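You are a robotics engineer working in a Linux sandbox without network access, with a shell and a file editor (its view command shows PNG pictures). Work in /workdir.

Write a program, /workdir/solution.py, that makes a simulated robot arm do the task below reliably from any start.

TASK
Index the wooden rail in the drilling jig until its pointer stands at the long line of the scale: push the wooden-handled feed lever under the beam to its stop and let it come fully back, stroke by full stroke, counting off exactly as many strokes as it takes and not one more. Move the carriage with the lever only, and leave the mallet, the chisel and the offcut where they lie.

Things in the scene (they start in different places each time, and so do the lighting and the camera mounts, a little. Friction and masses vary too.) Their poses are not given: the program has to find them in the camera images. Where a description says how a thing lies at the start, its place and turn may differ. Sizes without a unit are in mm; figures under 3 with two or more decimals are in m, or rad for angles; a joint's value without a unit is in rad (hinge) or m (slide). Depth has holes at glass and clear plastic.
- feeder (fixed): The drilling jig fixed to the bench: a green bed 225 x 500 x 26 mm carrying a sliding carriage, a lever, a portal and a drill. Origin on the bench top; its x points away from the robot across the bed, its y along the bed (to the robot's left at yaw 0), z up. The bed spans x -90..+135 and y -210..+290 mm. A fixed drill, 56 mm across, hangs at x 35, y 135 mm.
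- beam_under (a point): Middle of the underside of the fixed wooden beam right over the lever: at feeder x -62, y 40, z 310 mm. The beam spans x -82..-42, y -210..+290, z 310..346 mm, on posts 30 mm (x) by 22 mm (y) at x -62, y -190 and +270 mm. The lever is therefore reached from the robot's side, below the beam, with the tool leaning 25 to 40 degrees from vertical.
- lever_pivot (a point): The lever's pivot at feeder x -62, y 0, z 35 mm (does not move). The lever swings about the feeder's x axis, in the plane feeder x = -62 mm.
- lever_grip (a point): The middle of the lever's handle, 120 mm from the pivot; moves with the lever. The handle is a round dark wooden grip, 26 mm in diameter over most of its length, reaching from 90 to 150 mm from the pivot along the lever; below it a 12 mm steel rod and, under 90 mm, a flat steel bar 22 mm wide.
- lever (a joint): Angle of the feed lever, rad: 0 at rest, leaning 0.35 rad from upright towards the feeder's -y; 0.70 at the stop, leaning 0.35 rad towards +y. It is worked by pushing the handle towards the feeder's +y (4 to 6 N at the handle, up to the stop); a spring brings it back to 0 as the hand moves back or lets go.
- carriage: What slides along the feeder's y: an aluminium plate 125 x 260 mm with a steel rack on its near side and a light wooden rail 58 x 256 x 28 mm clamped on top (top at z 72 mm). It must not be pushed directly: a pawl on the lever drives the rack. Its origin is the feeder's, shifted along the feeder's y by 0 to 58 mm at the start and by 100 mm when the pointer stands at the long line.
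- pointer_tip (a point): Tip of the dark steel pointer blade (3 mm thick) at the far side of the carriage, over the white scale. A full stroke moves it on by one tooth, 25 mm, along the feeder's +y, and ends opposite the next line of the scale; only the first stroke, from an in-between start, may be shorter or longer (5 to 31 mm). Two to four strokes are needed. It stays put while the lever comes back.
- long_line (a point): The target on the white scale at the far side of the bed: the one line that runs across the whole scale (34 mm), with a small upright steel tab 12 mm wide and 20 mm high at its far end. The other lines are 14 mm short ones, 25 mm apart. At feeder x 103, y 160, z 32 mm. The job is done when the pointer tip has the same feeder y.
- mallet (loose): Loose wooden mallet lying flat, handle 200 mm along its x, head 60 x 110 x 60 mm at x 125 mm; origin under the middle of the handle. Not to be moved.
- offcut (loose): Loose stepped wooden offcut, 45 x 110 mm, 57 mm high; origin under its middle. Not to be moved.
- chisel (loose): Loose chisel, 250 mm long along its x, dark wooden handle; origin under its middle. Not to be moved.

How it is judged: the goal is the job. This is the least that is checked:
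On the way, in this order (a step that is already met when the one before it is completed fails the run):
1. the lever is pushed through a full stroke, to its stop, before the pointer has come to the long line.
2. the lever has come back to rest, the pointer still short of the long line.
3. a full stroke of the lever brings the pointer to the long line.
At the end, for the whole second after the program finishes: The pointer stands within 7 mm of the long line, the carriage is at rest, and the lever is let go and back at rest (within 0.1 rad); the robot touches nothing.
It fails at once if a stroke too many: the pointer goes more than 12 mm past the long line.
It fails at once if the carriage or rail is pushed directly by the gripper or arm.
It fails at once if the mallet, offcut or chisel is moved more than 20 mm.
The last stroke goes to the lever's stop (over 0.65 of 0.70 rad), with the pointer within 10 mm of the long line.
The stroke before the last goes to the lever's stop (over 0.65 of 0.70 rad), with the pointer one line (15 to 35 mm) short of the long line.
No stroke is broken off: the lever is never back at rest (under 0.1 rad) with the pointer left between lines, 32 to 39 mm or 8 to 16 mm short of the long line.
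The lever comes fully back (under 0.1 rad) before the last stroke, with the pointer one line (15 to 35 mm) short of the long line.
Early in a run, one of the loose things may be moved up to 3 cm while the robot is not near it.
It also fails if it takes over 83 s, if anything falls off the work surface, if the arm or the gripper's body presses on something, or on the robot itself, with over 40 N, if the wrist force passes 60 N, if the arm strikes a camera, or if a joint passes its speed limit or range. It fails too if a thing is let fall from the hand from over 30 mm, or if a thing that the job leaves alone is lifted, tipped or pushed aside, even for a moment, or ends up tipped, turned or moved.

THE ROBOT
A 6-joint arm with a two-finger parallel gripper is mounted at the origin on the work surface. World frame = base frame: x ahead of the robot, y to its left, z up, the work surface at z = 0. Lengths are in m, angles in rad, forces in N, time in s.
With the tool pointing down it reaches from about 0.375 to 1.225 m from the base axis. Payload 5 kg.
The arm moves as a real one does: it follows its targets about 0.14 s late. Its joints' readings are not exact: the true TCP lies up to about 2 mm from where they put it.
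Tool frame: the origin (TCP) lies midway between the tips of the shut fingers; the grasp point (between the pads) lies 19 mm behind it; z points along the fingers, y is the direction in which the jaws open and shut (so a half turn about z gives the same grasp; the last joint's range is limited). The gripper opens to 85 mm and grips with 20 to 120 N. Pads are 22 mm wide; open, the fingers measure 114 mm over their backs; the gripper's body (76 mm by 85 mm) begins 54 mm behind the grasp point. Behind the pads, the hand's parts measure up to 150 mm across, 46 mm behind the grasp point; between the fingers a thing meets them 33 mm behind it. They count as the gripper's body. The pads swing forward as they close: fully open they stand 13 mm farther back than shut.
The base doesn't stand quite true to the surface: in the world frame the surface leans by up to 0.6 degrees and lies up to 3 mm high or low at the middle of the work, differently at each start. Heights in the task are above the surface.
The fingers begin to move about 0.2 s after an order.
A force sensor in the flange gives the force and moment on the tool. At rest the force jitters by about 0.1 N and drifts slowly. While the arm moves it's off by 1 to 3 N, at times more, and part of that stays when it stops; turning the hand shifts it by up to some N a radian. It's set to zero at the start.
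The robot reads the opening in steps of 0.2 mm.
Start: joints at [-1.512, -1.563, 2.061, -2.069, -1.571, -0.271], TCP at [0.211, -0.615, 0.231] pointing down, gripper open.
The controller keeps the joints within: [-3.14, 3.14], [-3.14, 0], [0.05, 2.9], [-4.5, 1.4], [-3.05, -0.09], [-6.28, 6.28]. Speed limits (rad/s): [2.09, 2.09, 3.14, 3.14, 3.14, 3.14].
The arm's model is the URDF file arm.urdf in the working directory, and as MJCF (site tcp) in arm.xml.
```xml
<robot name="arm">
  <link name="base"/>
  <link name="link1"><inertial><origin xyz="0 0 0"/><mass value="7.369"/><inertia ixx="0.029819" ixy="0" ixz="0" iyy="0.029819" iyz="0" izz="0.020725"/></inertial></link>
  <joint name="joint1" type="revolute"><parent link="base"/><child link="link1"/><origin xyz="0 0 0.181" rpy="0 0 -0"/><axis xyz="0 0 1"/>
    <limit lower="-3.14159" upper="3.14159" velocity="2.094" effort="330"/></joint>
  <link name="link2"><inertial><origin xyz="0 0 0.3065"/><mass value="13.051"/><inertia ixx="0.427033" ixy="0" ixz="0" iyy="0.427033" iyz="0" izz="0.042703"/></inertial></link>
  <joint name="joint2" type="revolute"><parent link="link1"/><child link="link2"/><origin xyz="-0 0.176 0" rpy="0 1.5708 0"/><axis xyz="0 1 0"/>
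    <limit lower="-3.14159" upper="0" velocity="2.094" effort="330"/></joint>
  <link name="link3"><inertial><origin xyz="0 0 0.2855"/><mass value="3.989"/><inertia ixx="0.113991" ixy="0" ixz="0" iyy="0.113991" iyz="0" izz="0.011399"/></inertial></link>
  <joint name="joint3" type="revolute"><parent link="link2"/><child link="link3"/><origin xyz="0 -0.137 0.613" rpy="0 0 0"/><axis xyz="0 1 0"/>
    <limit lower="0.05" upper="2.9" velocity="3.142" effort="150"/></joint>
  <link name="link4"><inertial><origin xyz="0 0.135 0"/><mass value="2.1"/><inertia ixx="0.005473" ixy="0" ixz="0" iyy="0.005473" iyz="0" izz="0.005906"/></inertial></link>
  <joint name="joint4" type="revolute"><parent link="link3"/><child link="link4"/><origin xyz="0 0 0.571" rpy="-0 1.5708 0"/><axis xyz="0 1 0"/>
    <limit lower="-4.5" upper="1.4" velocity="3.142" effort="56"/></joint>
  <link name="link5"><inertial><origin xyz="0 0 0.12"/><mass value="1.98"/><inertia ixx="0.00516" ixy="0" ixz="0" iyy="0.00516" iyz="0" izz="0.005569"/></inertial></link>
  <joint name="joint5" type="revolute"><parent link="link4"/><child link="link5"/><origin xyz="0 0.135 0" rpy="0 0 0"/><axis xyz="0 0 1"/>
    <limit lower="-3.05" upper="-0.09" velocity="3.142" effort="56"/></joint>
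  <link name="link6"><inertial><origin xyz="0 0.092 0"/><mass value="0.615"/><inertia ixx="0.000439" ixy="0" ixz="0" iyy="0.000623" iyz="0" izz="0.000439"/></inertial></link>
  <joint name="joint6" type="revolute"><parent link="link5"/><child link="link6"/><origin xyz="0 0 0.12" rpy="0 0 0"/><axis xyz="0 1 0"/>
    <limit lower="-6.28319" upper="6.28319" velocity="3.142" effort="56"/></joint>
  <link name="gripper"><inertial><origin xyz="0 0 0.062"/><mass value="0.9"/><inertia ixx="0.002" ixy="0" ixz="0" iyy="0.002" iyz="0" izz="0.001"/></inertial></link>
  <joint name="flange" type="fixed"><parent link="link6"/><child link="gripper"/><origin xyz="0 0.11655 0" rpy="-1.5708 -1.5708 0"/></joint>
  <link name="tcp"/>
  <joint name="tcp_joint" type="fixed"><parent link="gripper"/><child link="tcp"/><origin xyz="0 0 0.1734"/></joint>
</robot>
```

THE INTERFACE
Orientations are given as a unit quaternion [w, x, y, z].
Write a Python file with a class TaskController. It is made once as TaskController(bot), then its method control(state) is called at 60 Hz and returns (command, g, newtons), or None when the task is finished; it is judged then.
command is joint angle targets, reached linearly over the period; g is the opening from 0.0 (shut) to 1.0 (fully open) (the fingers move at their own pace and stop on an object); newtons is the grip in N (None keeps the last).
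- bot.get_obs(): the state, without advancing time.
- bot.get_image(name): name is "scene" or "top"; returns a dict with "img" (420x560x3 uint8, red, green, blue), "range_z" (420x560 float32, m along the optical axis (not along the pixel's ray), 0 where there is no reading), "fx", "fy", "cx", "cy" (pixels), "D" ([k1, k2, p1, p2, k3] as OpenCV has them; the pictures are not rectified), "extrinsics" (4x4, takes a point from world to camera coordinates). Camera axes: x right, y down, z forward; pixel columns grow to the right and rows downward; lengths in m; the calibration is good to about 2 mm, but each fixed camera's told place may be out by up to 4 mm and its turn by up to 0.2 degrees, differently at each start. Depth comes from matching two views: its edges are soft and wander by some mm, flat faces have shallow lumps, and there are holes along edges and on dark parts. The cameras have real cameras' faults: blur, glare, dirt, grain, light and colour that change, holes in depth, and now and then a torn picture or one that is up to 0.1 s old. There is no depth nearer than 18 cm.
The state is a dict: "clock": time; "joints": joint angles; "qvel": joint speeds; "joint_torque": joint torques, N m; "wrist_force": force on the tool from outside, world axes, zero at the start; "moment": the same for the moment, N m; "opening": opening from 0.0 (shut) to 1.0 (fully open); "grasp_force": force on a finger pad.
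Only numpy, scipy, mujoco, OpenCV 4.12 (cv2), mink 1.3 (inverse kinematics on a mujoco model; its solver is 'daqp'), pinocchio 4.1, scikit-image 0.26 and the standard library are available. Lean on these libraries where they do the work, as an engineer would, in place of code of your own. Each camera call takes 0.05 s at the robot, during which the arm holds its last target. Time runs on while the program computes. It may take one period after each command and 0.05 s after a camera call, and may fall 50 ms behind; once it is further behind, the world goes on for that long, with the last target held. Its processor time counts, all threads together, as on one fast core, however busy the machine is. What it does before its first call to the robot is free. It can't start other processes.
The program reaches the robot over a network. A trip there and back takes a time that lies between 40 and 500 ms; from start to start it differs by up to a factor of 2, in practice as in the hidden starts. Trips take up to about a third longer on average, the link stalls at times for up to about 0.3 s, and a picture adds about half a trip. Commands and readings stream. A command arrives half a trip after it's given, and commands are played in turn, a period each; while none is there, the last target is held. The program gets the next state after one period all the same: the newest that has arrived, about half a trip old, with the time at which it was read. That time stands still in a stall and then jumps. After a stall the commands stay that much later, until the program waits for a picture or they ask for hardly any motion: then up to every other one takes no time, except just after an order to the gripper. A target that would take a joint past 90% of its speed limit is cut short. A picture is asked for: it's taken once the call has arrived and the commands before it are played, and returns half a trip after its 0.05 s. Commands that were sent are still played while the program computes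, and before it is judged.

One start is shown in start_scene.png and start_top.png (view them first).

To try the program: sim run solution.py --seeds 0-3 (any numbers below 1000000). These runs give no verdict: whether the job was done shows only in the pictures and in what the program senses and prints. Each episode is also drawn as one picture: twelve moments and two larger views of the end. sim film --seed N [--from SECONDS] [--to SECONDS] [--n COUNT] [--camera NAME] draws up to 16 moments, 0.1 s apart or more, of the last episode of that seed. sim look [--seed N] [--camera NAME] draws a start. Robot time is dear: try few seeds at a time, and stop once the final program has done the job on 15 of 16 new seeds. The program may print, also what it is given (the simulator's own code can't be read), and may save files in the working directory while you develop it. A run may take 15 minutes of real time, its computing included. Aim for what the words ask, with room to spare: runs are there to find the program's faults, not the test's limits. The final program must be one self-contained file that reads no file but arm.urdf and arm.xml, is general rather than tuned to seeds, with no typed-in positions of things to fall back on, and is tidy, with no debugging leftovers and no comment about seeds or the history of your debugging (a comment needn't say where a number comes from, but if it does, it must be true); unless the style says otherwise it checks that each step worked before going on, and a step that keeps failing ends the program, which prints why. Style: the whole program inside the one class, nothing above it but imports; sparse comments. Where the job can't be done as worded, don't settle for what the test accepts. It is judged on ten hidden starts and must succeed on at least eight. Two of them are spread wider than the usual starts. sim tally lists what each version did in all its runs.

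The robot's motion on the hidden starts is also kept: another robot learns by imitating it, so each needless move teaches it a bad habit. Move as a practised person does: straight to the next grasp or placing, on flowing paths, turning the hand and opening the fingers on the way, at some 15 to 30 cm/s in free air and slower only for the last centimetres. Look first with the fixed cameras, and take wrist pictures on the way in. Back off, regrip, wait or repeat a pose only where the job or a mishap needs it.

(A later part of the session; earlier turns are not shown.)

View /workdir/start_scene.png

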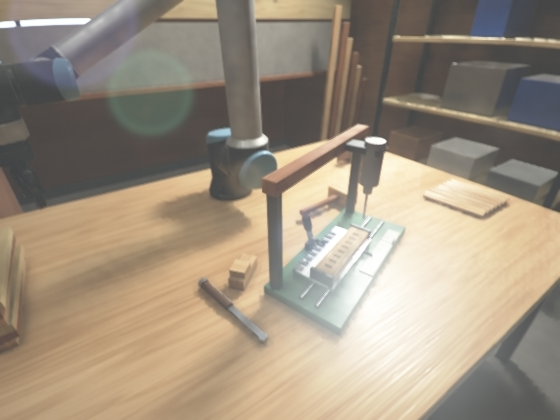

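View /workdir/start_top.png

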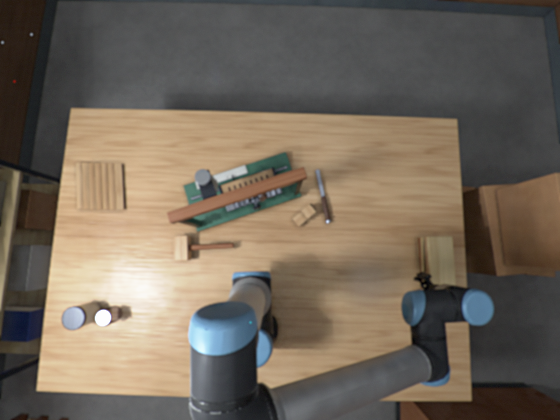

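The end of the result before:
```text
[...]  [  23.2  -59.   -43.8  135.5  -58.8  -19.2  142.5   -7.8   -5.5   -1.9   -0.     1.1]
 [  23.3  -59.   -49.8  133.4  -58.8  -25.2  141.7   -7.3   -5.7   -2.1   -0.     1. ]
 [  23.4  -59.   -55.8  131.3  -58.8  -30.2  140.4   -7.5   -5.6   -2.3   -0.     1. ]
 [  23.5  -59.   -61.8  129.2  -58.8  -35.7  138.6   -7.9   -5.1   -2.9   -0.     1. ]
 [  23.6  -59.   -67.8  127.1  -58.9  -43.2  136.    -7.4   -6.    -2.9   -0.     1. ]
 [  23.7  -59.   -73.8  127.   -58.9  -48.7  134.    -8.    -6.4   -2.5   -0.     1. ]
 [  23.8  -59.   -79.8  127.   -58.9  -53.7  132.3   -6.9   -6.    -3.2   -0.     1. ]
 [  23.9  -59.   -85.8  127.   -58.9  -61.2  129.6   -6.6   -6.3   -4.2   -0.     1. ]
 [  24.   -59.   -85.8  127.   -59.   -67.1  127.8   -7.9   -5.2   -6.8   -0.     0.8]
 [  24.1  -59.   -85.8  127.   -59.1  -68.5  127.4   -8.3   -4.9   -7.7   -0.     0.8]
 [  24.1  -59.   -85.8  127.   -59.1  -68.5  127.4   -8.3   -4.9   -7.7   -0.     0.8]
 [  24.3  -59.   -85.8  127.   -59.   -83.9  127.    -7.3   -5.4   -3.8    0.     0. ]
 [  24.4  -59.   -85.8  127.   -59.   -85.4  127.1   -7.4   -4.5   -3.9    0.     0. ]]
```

```bash
cd /workdir; python3 -c "
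import pickle,numpy as np,cv2
L,ims,R,t=pickle.load(open('data/e1.pkl','rb'))
cv2.imwrite('pics/a.png',np.hstack([cv2.resize(i['img'][110:330,200:420,::-1],None,fx=3,fy=3,interpolation=cv2.INTER_CUBIC) for i in ims[2:5]]))"
```

View /workdir/pics/film_7_0.png

View /workdir/pics/a.png

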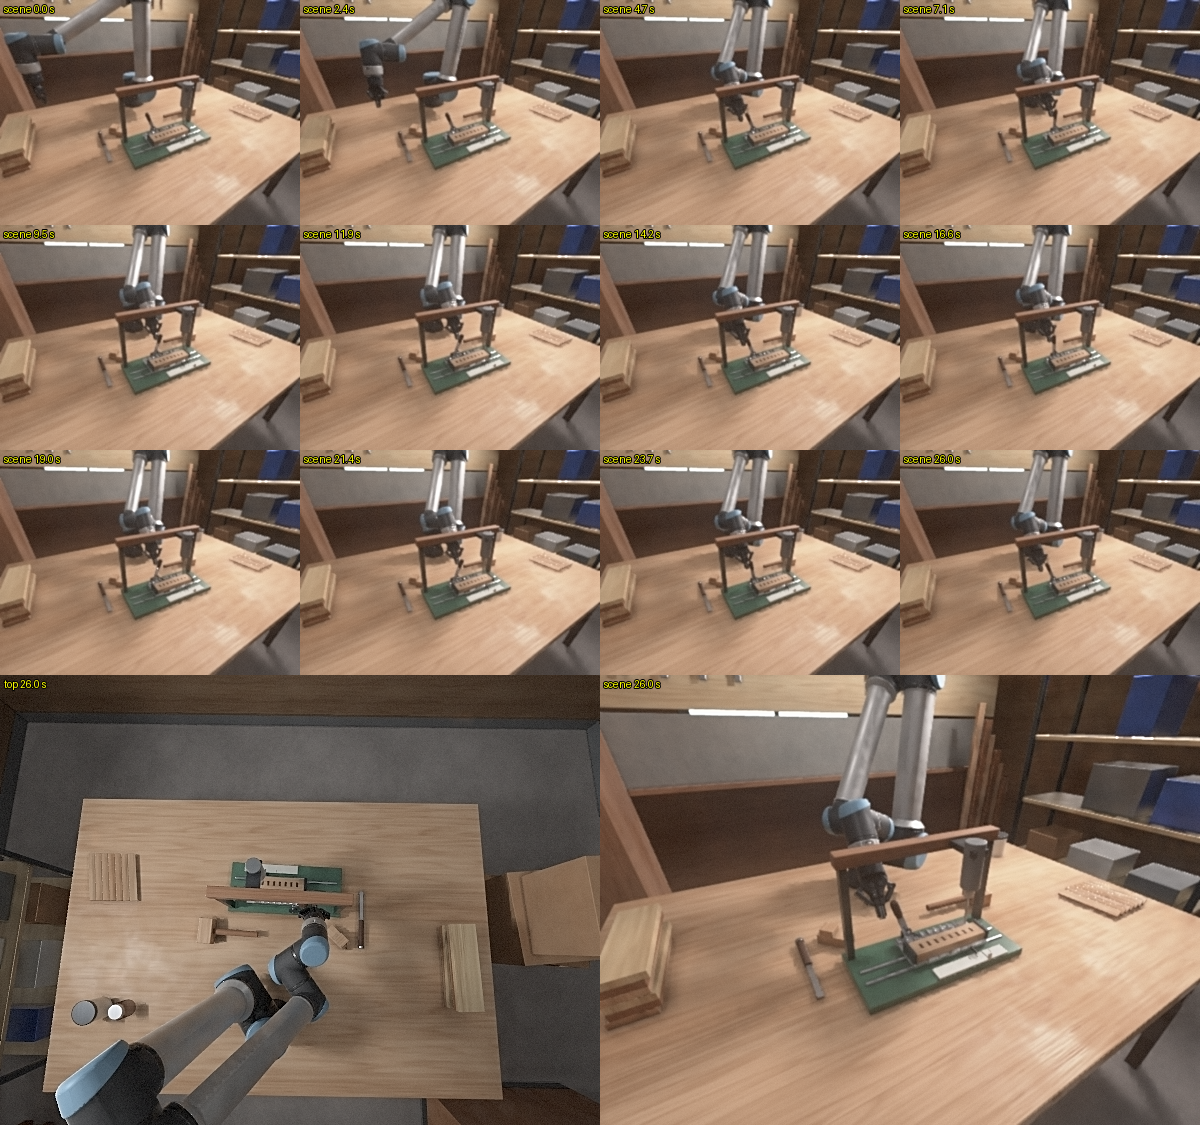

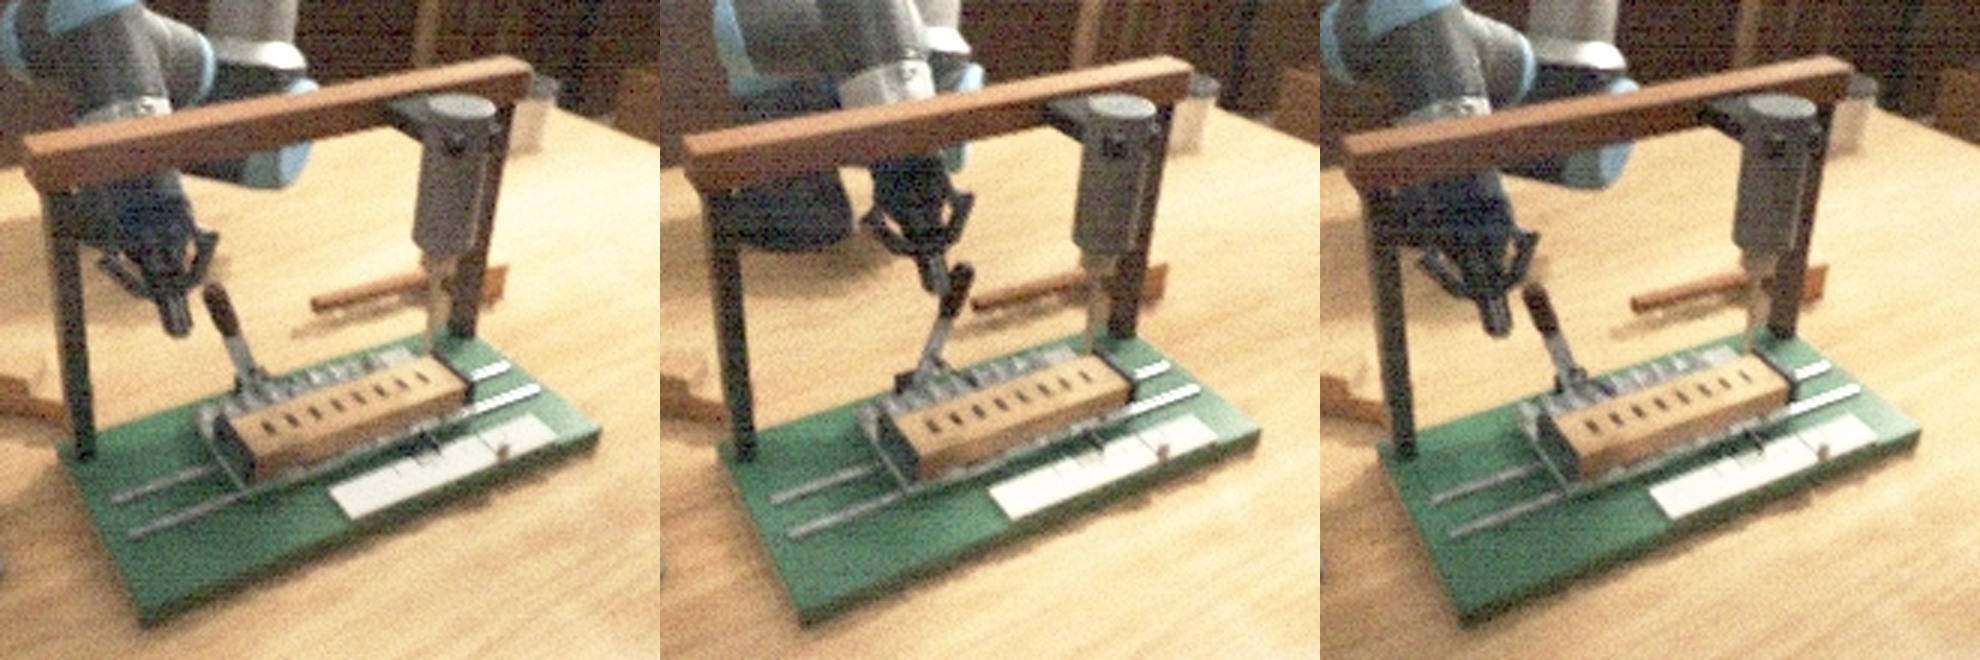

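```bash
cd /workdir; cat > solution.py <<'E'
import cv2
import mink
import mujoco
import numpy as np
from scipy.interpolate import BPoly
from scipy.optimize import least_squares
from scipy.spatial.transform import Rotation, Slerp


class TaskController:
    """Works the feed lever with the back of the shut fingers, feeling for the stop
    and reading the carriage after every stroke. Positions are in the feeder's frame."""

    DT = 1 / 60
    GRIP = 120.0

    # Bed, beam and posts as x, y and z ranges; the bed reaches below the bench so that it has no underside.
    BOXES = np.array([[-90, 135, -210, 290, -50, 26], [-82, -42, -210, 290, 310, 346],
                      [-77, -47, -201, -179, 0, 320], [-77, -47, 259, 281, 0, 320]]) / 1000
    PIVOT = np.array([-0.062, 0.0, 0.035])
    REST_TILT = 0.35
    TOOTH = 0.025
    LONG_LINE = 4  # in teeth of carriage shift
    RAIL_LENGTH = 0.265  # with its clamps

    TOUCH_Y = -0.070  # TCP y at which the finger meets the resting handle
    SPAN = 0.088  # TCP travel from there to the stop
    LEAD = 0.002  # how far the target may run ahead of the hand while feeling for the stop
    STOP_FORCE = 11.0
    BUMP_FORCE = 22.0

    FREE_SPEED = 0.27
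    TOUCH_SPEED = 0.07
    STROKE_SPEED = 0.14
    ACCEL = 0.45

    class Failure(Exception):
        pass

    def __init__(self, bot):
        self.bot = bot
        model = mujoco.MjModel.from_xml_path("arm.xml")
        self.target = mink.Configuration(model)
        self.actual = mink.Configuration(model)
        self.task = mink.FrameTask("tcp", "site", position_cost=1.0, orientation_cost=0.3)
        self.rays = {}
        self.stop_y = None
        self.speed = 0.0
        self.steps = self.job()

    def control(self, state):
        self.state = state
        try:
            return next(self.steps, None)
        except self.Failure as why:
            print(f"Giving up: {why}")
            return None

    def job(self):
        shift = self.find_feeder()
        print(f"Pointer starts {1000 * (self.LONG_LINE * self.TOOTH - shift):.0f} mm short of the long line")
        yield from self.approach()
        line, strokes, idle = None, 0, 0
        while line != self.LONG_LINE:
            yield from self.push()
            strokes += 1
            yield from self.come_back(leave=line == self.LONG_LINE - 1)
            before, line = line, self.read_line(shift)
            shift = line * self.TOOTH
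            print(f"Stroke {strokes}: {self.LONG_LINE - line} line(s) to go")
            idle = idle + 1 if line == before else 0
            if idle == 2:
                raise self.Failure("full strokes do not move the carriage")
            if line > self.LONG_LINE:
                raise self.Failure("the pointer is past the long line")
        print("Done: pointer at the long line, lever at rest")

    # Seeing

    def cloud(self, camera):
        """World points of a new picture, without those at holes and depth edges."""
        image = self.bot.get_image(camera)
        depth = image["range_z"]
        if camera not in self.rays:
            matrix = np.array([[image["fx"], 0, image["cx"]], [0, image["fy"], image["cy"]], [0, 0, 1]])
            pixels = np.indices(depth.shape, dtype=float)[::-1].reshape(2, -1).T
            flat = cv2.undistortPoints(pixels[:, None].copy(), matrix, np.asarray(image["D"]))[:, 0]
            self.rays[camera] = np.c_[flat, np.ones(len(flat))].reshape(*depth.shape, 3)
        kernel = np.ones((3, 3), np.uint8)
        nearest = cv2.erode(depth, kernel)
        good = (nearest > 0) & (cv2.dilate(depth, kernel) - nearest < 0.03)
        to_world = np.linalg.inv(image["extrinsics"])
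        return (self.rays[camera][good] * depth[good, None]) @ to_world[:3, :3].T + to_world[:3, 3]

    @staticmethod
    def bench_plane(points):
        x, y, z = points.T
        near = points[(abs(z) < 0.02) & (x > 0.2) & (x < 0.95) & (abs(y) < 0.5)][::5]
        terms = np.c_[near[:, :2], np.ones(len(near))]
        inliers = np.ones(len(near), bool)
        for band in (0.008, 0.005, 0.004, 0.004):
            plane = np.linalg.lstsq(terms[inliers], near[inliers, 2], rcond=None)[0]
            inliers = abs(terms @ plane - near[:, 2]) < band
        return plane

    @staticmethod
    def frame(pose, plane):
        """Axes and origin of a feeder that stands on the plane at pose (x, y, yaw)."""
        up = np.array([-plane[0], -plane[1], 1.0])
        up /= np.linalg.norm(up)
        along = np.cross(up, [np.cos(pose[2]), np.sin(pose[2]), 0.0])
        along /= np.linalg.norm(along)
        return np.c_[np.cross(along, up), along, up], np.array([*pose[:2], plane @ [*pose[:2], 1.0]])

    def beam_search(self, points, plane):
        """Rough feeder pose: where a beam-sized box covers the most points at the beam's height."""
        beam, cell = self.BOXES[1], 0.005
        height = points[:, 2] - points[:, :2] @ plane[:2] - plane[2]
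        xy = points[abs(height - beam[5]) < 0.02, :2]
        xy = xy[(xy[:, 0] > 0.2) & (np.linalg.norm(xy, axis=1) < 1.2)]
        best, pose = 0, np.zeros(3)
        for yaw in np.arange(-1.0, 1.0, 0.02):
            turn = Rotation.from_euler("z", yaw).as_matrix()[:2, :2]
            grid = np.zeros((480, 480), np.float32)
            grid[tuple(((xy @ turn + 1.2) / cell).astype(int).T)] = 1
            cover = cv2.boxFilter(grid, -1, (101, 9), normalize=False, borderType=cv2.BORDER_CONSTANT)
            _, score, _, (column, row) = cv2.minMaxLoc(cover)
            if score > best:
                middle = (np.array([row, column]) + 0.5) * cell - 1.2
                best, pose = score, np.r_[turn @ (middle - [beam[:2].mean(), beam[2:4].mean()]), yaw]
        return pose

    def distances(self, pose, plane, points):
        """Signed distance of world points from the feeder's fixed parts."""
        axes, origin = self.frame(pose, plane)
        low, high = self.BOXES[:, ::2], self.BOXES[:, 1::2]
        out = abs(((points - origin) @ axes)[:, None] - (low + high) / 2) - (high - low) / 2
        return (np.linalg.norm(np.maximum(out, 0), axis=2) + np.minimum(out.max(axis=2), 0)).min(axis=1)

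    def fit_feeder(self, points, plane, pose):
        """The refined pose, or None if the points do not bear it out."""
        axes, origin = self.frame(pose, plane)
        x, y, z = ((points - origin) @ axes).T
        points = points[(z > 0.006) & (z < 0.4) & (abs(x) < 0.2) & (abs(y) < 0.35)]
        points = points[::1 + len(points) // 6000]
        for band in (0.018, 0.008):
            near = points[abs(self.distances(pose, plane, points)) < band]
            if len(near) < max(500, 0.3 * len(points)):
                return None
            pose = least_squares(self.distances, pose, args=(plane, near), loss="soft_l1",
                                 f_scale=0.002, ftol=1e-4).x
        return pose

    def find_feeder(self):
        """Locates the feeder with both cameras and returns the carriage's shift."""
        for _ in range(5):
            clouds = [self.cloud("top"), self.cloud("scene")]
            planes = [self.bench_plane(points) for points in clouds]
            rough = self.beam_search(clouds[0], planes[0])
            poses = [self.fit_feeder(points, plane, rough) for points, plane in zip(clouds, planes)]
            if any(pose is None for pose in poses) or np.any(abs(poses[0] - poses[1]) > [0.016, 0.016, 0.03]):
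                continue
            self.axes, self.origin = self.frame(np.mean(poses, axis=0), np.mean(planes, axis=0))
            # Readings use the scene camera's own fit, so that its calibration error cancels.
            self.view = self.frame(poses[1], planes[1])
            shift, _ = self.measure(clouds[1])
            if shift is not None:
                return shift
        raise self.Failure("the feeder and its carriage cannot be made out")

    def measure(self, points):
        """Carriage shift and lever angle in a scene cloud; None for what is not clearly seen."""
        axes, origin = self.view
        points = (points - origin) @ axes
        shift = angle = None
        x, y, z = points.T
        rail = y[(abs(x - 0.035) < 0.022) & (abs(z - 0.07) < 0.012) & (abs(y - 0.05) < 0.23)]
        if len(rail) > 150:
            near_end, far_end = np.percentile(rail, [1, 99.5])
            if abs(far_end - near_end - self.RAIL_LENGTH) < 0.025:
                shift = near_end + self.RAIL_LENGTH / 2
        x, y, z = (points - self.PIVOT).T
        tilt, radius = np.arctan2(y, z), np.hypot(y, z)
        lever = tilt[(abs(x) < 0.02) & (abs(radius - 0.08) < 0.025) & (abs(tilt) < 0.55)]
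        if len(lever) >= 6:
            angle = np.median(lever) + self.REST_TILT
        return shift, angle

    def read_line(self, before):
        """The line that the pointer stands at, once the lever is seen back at rest."""
        seen = []
        for _ in range(8):
            shift, angle = self.measure(self.cloud("scene"))
            if shift is None or angle is None:
                trouble = "the rail or the lever cannot be seen"
                continue
            line = round(shift / self.TOOTH)
            if angle > 0.1:
                trouble = "the lever does not come back to rest"
            elif abs(shift - line * self.TOOTH) > 0.008:
                trouble = "the pointer stands between two lines"
            elif 0.001 < line * self.TOOTH - before < 0.036 or seen.count(line) == 2:
                return line
            else:
                # An unexpected reading counts only when three pictures agree.
                trouble = "the pictures disagree about the pointer"
                seen.append(line)
        raise self.Failure(trouble)

    # Moving

    def solve(self, position, turn):
        goal = mink.SE3.from_rotation_and_translation(mink.SO3.from_matrix(self.axes @ turn),
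                                                      self.axes @ position + self.origin)
        self.task.set_target(goal)
        for _ in range(2):
            velocity = mink.solve_ik(self.target, [self.task], self.DT, "daqp", damping=1e-6)
            self.target.integrate_inplace(velocity, self.DT)
        return self.target.q

    def command(self, position, turn=None):
        self.position = position
        return self.solve(position, self.turn if turn is None else turn), 0.0, self.GRIP

    def hand(self):
        """Measured position and turn of the TCP."""
        self.actual.update(self.state["joints"])
        pose = self.actual.get_transform_frame_to_world("tcp", "site")
        return (pose.translation() - self.origin) @ self.axes, self.axes.T @ pose.rotation().as_matrix()

    def force(self):
        return self.state["wrist_force"] @ self.axes

    def track(self, y):
        """The TCP's path along the stroke: it rises so that the finger stays mid-handle."""
        part = np.clip((y - self.TOUCH_Y) / self.SPAN, 0.0, 1.0)
        return np.array([self.PIVOT[0] + 0.003, y, 0.127 + 0.020 * np.sin(part * np.pi / 2)])

    def plan_approach(self):
        """A curve round the near post to the handle, at the most lean that leaves the elbow room."""
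        start, start_turn = self.hand()
        end = self.track(self.TOUCH_Y - 0.012)
        corner = np.array([-0.18, -0.17, 0.18])
        curve = BPoly(np.array([start, (start + corner) / 2, corner, end - [0, 0.035, 0], end])[:, None], [0, 1])
        jaws = np.array([0.0, -1.0, 0.0])
        for lean in np.radians([35, 33, 31, 29]):
            fingers = np.array([np.sin(lean), 0.0, -np.cos(lean)])
            self.turn = np.c_[np.cross(jaws, fingers), jaws, fingers]
            turns = Slerp([0, 0.85, 1], Rotation.from_matrix([start_turn, self.turn, self.turn]))
            self.target.update(self.state["joints"])
            poses = [(curve(u), turns(u).as_matrix()) for u in np.linspace(0, 1, 20)]
            poses += [(self.track(self.TOUCH_Y + part * self.SPAN), self.turn) for part in (0.3, 0.6, 1.0)]
            elbow = max(self.solve(*pose)[2] for pose in poses)
            if elbow < 2.83:
                break
        if elbow > 2.895 or np.linalg.norm(self.task.compute_error(self.target)) > 0.002:
            raise self.Failure("the lever is out of reach")
        self.target.update(self.state["joints"])
        return curve, turns

    def approach(self):
        curve, turns = self.plan_approach()
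        u = np.linspace(0, 1, 300)
        length = np.r_[0, np.cumsum(np.linalg.norm(np.diff(curve(u), axis=0), axis=1))]
        done, forces = 0.0, []
        while done < length[-1]:
            braking = np.sqrt(self.TOUCH_SPEED ** 2 + 0.6 * self.ACCEL * (length[-1] - done))
            self.speed = min(self.speed + self.ACCEL * self.DT, self.FREE_SPEED, braking)
            done += self.speed * self.DT
            at = np.interp(done, length, u)
            yield self.command(curve(at), turns(at).as_matrix())
            forces.append(self.force())
            self.tare = np.median(forces[-20:], axis=0)
            if np.linalg.norm(forces[-1] - self.tare) > self.BUMP_FORCE:
                raise self.Failure("the hand bumped into something on its way to the lever")

    def step_towards(self, goal, top_speed):
        """The next y on a speed ramp that ends at rest on the goal."""
        gap = goal - self.position[1]
        braking = np.sqrt(1.4 * self.ACCEL * abs(gap))
        self.speed = min(self.speed + self.ACCEL * self.DT, top_speed, braking, abs(gap) / self.DT)
        return self.position[1] + np.sign(gap) * self.speed * self.DT

    def push(self):
        """Pushes the lever until its stop is felt."""
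        first = self.stop_y is None
        expected = self.TOUCH_Y + self.SPAN if first else self.stop_y
        margin = 0.005 if first else 0.0
        free_y, felt, deadline = None, 0, self.state["clock"] + 8.0
        while felt < 2:
            y = self.hand()[0][1]
            load = (self.tare - self.force())[1]
            # The first touch of the handle tells more exactly than the cameras where the stop is.
            if first and self.state["grasp_force"] < 0.4:
                free_y = y
            elif first and free_y is not None:
                first = False
                if y - free_y < 0.004 and abs(free_y - self.TOUCH_Y) < 0.012:
                    expected, margin = free_y + self.SPAN, 0.0015
            felt = felt + 1 if load > (self.STOP_FORCE if y > expected - 0.004 else self.BUMP_FORCE) else 0
            if y > expected + 0.015 or self.state["clock"] > deadline:
                raise self.Failure("the lever's stop is not felt")
            goal = self.position[1] if felt else max(expected - margin, y + self.LEAD, self.position[1])
            yield self.command(self.track(self.step_towards(goal, self.STROKE_SPEED)))
        if y < expected - 0.012:
            raise self.Failure("the lever is blocked before its stop")
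        self.stop_y = y

    def come_back(self, leave):
        """Lets the lever back to rest, ending just off the handle, or well clear of it to leave."""
        touch_y = self.stop_y - self.SPAN
        goal = touch_y - (0.025 if leave else 0.008)
        self.speed = 0.0
        while self.position[1] - goal > 1e-6:
            y = self.step_towards(goal, self.STROKE_SPEED)
            away = 0.03 * (max(touch_y - y, 0.0) / (touch_y - goal)) ** 2 if leave else 0.0
            yield self.command(self.track(y) - away * self.turn[:, 2])
        self.speed = 0.0
E
cat > off.py <<'E'
import pickle,glob,numpy as np,time
from solution import TaskController as T
np.set_printoptions(precision=4,suppress=True,linewidth=200)
class Bot:
    def __init__(s,d,i):s.d=d;s.i=i
    def get_image(s,n):return s.d[n][s.i]
for f in sorted(glob.glob('data/c*.pkl')):
    d=pickle.load(open(f,'rb'))
    for i in range(4):
        c=T(Bot(d,i));t=time.process_time();s=c.find_feeder();t=time.process_time()-t
        P=c.cloud('scene');Q=(P-c.view[1])@c.view[0];x,y,z=Q.T
        rail = y[(abs(x - 0.035) < 0.022) & (abs(z - 0.07) < 0.012) & (abs(y - 0.05) < 0.23)]
        x, y, z = (Q - c.PIVOT).T;tilt, radius = np.arctan2(y, z), np.hypot(y, z)
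        lever = tilt[(abs(x) < 0.02) & (abs(radius - 0.08) < 0.025) & (abs(tilt) < 0.55)]
        print(f,c.origin,round(np.arctan2(c.axes[1,0],c.axes[0,0]),3),np.array(c.measure(P)),len(rail),np.ptp(np.percentile(rail,[1,99.5])).round(4),len(lever),round(t,2))
L,ims,R,t=pickle.load(open('data/e1.pkl','rb'))
c=T(Bot({'top':[ims[0]],'scene':[ims[1]]},0));c.find_feeder()
A=np.radians(35);z=np.array([np.sin(A),0,-np.cos(A)]);y=np.array([0,-1.,0]);R1=np.c_[np.cross(y,z),y,z]
for k,im in enumerate(ims[2:]):
    c.bot.d['scene']=[im];P=c.cloud('scene');print(c.measure(P))
    if k in(0,1):
        Q=((P-t)@R-[[-.059,-.085,.127],[-.059,.0213,.147]][k])@R1
        for a in np.arange(0,.36,.02):
            q=Q[(abs(-Q[:,2]-a-.01)<.01)&(abs(Q[:,0])<.062)&(abs(Q[:,1])<.08)]
            if len(q):print('  ',round(a,2),len(q),np.percentile(q[:,0],[2,98]),np.percentile(q[:,1],[2,98]))
E
python3 off.py
```

```text
data/c0_11055.pkl [ 0.6463 -0.0597 -0.0021] 0.351 [ 0.0119 -0.0635] 1216 0.2508 24 1.73
data/c0_11055.pkl [ 0.6462 -0.06   -0.002 ] 0.35 [ 0.0119 -0.0555] 1230 0.2511 23 2.03
data/c0_11055.pkl [ 0.6457 -0.0592 -0.002 ] 0.349 [ 0.012 -0.071] 1254 0.2502 24 1.87
data/c0_11055.pkl [ 0.6463 -0.0598 -0.0021] 0.352 [ 0.0125 -0.0604] 1259 0.2513 24 1.7
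data/c1_7254.pkl [ 0.602  -0.016   0.0022] -0.005 [ 0.0365 -0.0314] 998 0.2495 35 1.98
data/c1_7254.pkl [ 0.6018 -0.016   0.0021] -0.007 [ 0.0363 -0.0482] 955 0.2511 34 2.17
data/c1_7254.pkl [ 0.602  -0.0167  0.0022] -0.006 [ 0.0365 -0.0499] 1001 0.2508 33 2.25
data/c1_7254.pkl [ 0.6019 -0.016   0.0021] -0.004 [ 0.0366 -0.0401] 1002 0.2501 38 1.83
data/c2_12489.pkl [ 0.6243 -0.128  -0.0056] 0.402 [ 0.044  -0.0493] 1150 0.2491 38 1.71
data/c2_12489.pkl [ 0.6237 -0.1279 -0.0056] 0.401 [ 0.043  -0.0516] 1158 0.2505 34 1.92
data/c2_12489.pkl [ 0.6246 -0.1278 -0.0056] 0.402 [ 0.0438 -0.0555] 1188 0.25 30 1.78
data/c2_12489.pkl [ 0.6243 -0.1288 -0.0057] 0.403 [ 0.0433 -0.0559] 1192 0.2494 35 2.03
data/c3_10826.pkl [ 0.5513 -0.0757  0.0053] -0.047 [ 0.0498 -0.0218] 845 0.2495 31 1.75
data/c3_10826.pkl [ 0.5517 -0.0755  0.0053] -0.044 [ 0.0489 -0.0311] 798 0.2481 38 1.74
data/c3_10826.pkl [ 0.5511 -0.0747  0.0052] -0.049 [ 0.0497 -0.0087] 837 0.2488 34 1.98
data/c3_10826.pkl [ 0.5516 -0.0758  0.0054] -0.046 [ 0.0483 -0.0313] 834 0.2499 33 1.72
data/c4_9799.pkl [ 0.6719 -0.0704  0.0008] -0.009 [ 0.036  -0.0399] 1278 0.2519 45 1.95
data/c4_9799.pkl [ 0.6719 -0.0697  0.0008] -0.014 [ 0.0355 -0.039 ] 1271 0.2525 39 1.88
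data/c4_9799.pkl [ 0.6717 -0.0696  0.0008] -0.012 [ 0.0359 -0.0291] 1243 0.2519 37 1.96
data/c4_9799.pkl [ 0.672  -0.0696  0.0008] -0.011 [ 0.0357 -0.0397] 1280 0.2528 27 1.93
data/c5_10914.pkl [ 0.6043  0.0819 -0.0016] 0.082 [ 0.0053 -0.029 ] 819 0.2496 23 1.67
data/c5_10914.pkl [ 0.6043  0.0816 -0.0015] 0.083 [ 0.0059 -0.04  ] 797 0.2494 22 1.87
data/c5_10914.pkl [ 0.6044  0.0822 -0.0015] 0.082 [ 0.0044 -0.0602] 808 0.2492 17 1.76
Traceback (most recent call last):
  File "/workdir/off.py", line 10, in <module>
    c=T(Bot(d,i));t=time.process_time();s=c.find_feeder();t=time.process_time()-t
                                          ~~~~~~~~~~~~~^^
  File "/workdir/solution.py", line 169, in find_feeder
    raise self.Failure("the feeder and its carriage cannot be made out")
solution.TaskController.Failure: the feeder and its carriage cannot be made out
```

```bash
cd /workdir; sed -i 's/^for f in sorted(glob.glob(.data\/c\*.pkl.)):/for f in []:/' off.py; python3 off.py; cat > o2.py <<'E'
import pickle,numpy as np,cv2,cProfile,pstats
from solution import TaskController as T
class Bot:
    def __init__(s,d,i):s.d=d;s.i=i
    def get_image(s,n):return s.d[n][s.i]
d=pickle.load(open('data/c5_10914.pkl','rb'))
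c=T(Bot(d,3))
cl=[c.cloud('top'),c.cloud('scene')];pl=[c.bench_plane(p) for p in cl];r=c.beam_search(cl[0],pl[0]);print(pl,r,[c.fit_feeder(a,b,r) for a,b in zip(cl,pl)])
cv2.imwrite('pics/a.png',np.vstack([np.hstack([d[n][3]['img'][...,::-1],cv2.applyColorMap((d[n][3]['range_z']*160).clip(0,255).astype('uint8'),cv2.COLORMAP_TURBO)]) for n in('scene','top')]))
c=T(Bot(d,0));cProfile.run('c.find_feeder()','/tmp/p');pstats.Stats('/tmp/p').sort_stats('cumtime').print_stats(14)
E
OMP_NUM_THREADS=1 OPENBLAS_NUM_THREADS=1 python3 o2.py
```

View /workdir/pics/a.png

```text
(np.float64(0.049501947206800664), np.float64(0.0016202262623242758))
   0.0 51 [0.0104 0.0271] [-0.048   0.0119]
   0.02 76 [0.0101 0.0358] [-0.0405  0.0109]
   0.04 84 [0.006  0.0184] [-0.0228  0.0325]
   0.06 87 [0.0052 0.0221] [-0.0394  0.0495]
   0.08 146 [0.0085 0.0255] [-0.0445  0.0558]
   0.1 167 [0.0132 0.0253] [-0.0282  0.0399]
   0.12 174 [0.0137 0.0428] [-0.0212  0.0362]
   0.14 76 [0.0168 0.0442] [-0.0163  0.0357]
   0.2 76 [0.0253 0.0542] [-0.0215  0.0425]
   0.22 203 [0.0185 0.0519] [-0.0249  0.0452]
   0.24 210 [-0.0368  0.051 ] [-0.0746  0.0439]
   0.26 274 [-0.0201  0.0508] [-0.0753  0.0439]
   0.28 248 [-0.0078  0.0521] [-0.0761  0.0463]
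   0.3 195 [0.018  0.0535] [-0.0226  0.0461]
   0.32 85 [0.0184 0.0518] [-0.0174  0.0438]
(np.float64(0.053796381803415255), np.float64(0.644326518257756))
   0.0 64 [0.0087 0.02  ] [-0.0237  0.0101]
   0.02 41 [0.0108 0.0198] [-0.0214  0.0134]
   0.04 72 [0.008  0.0181] [-0.0124  0.0362]
   0.06 65 [0.0053 0.0219] [-0.0356  0.0511]
   0.08 82 [0.0058 0.0256] [-0.0432  0.0576]
   0.1 128 [0.0083 0.0261] [-0.024   0.0421]
   0.12 87 [0.013  0.0417] [-0.022   0.0379]
   0.18 49 [0.0304 0.0516] [-0.0146  0.038 ]
   0.2 185 [0.0141 0.0528] [-0.0183  0.0469]
   0.22 182 [0.013  0.0521] [-0.0194  0.0461]
   0.24 181 [0.0098 0.0514] [-0.0186  0.045 ]
   0.26 181 [0.0124 0.0519] [-0.0213  0.0451]
   0.28 166 [0.0147 0.0519] [-0.0156  0.0446]
   0.3 182 [0.015  0.0526] [-0.0161  0.047 ]
   0.32 75 [0.0158 0.0538] [-0.0176  0.0445]
(np.float64(0.053926010853859535), np.float64(-0.005948887901667643))
(np.float64(0.078036124925623), np.float64(0.6599030183020536))
(np.float64(0.07702582079296144), np.float64(-0.016008059407530917))
[array([-0.00062194,  0.00792603, -0.0044782 ]), array([-0.00251454,  0.00758223,  0.00188706])] [0.60615213 0.06615204 0.08      ] [array([0.60578064, 0.08281976, 0.0774072 ]), array([0.60454946, 0.06088191, 0.08690488])]
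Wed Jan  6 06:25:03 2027    /tmp/p

         27186 function calls (27169 primitive calls) in 0.412 seconds

   Ordered by: cumulative time
   List reduced from 248 to 14 due to restriction <14>

   ncalls  tottime  percall  cumtime  percall filename:lineno(function)
        1    0.000    0.000    0.412    0.412 {built-in method builtins.exec}
        1    0.000    0.000    0.412    0.412 <string>:1(<module>)
        1    0.000    0.000    0.412    0.412 /workdir/solution.py:154(find_feeder)
        2    0.022    0.011    0.200    0.100 /workdir/solution.py:140(fit_feeder)
       73    0.031    0.000    0.159    0.002 /workdir/solution.py:133(distances)
```

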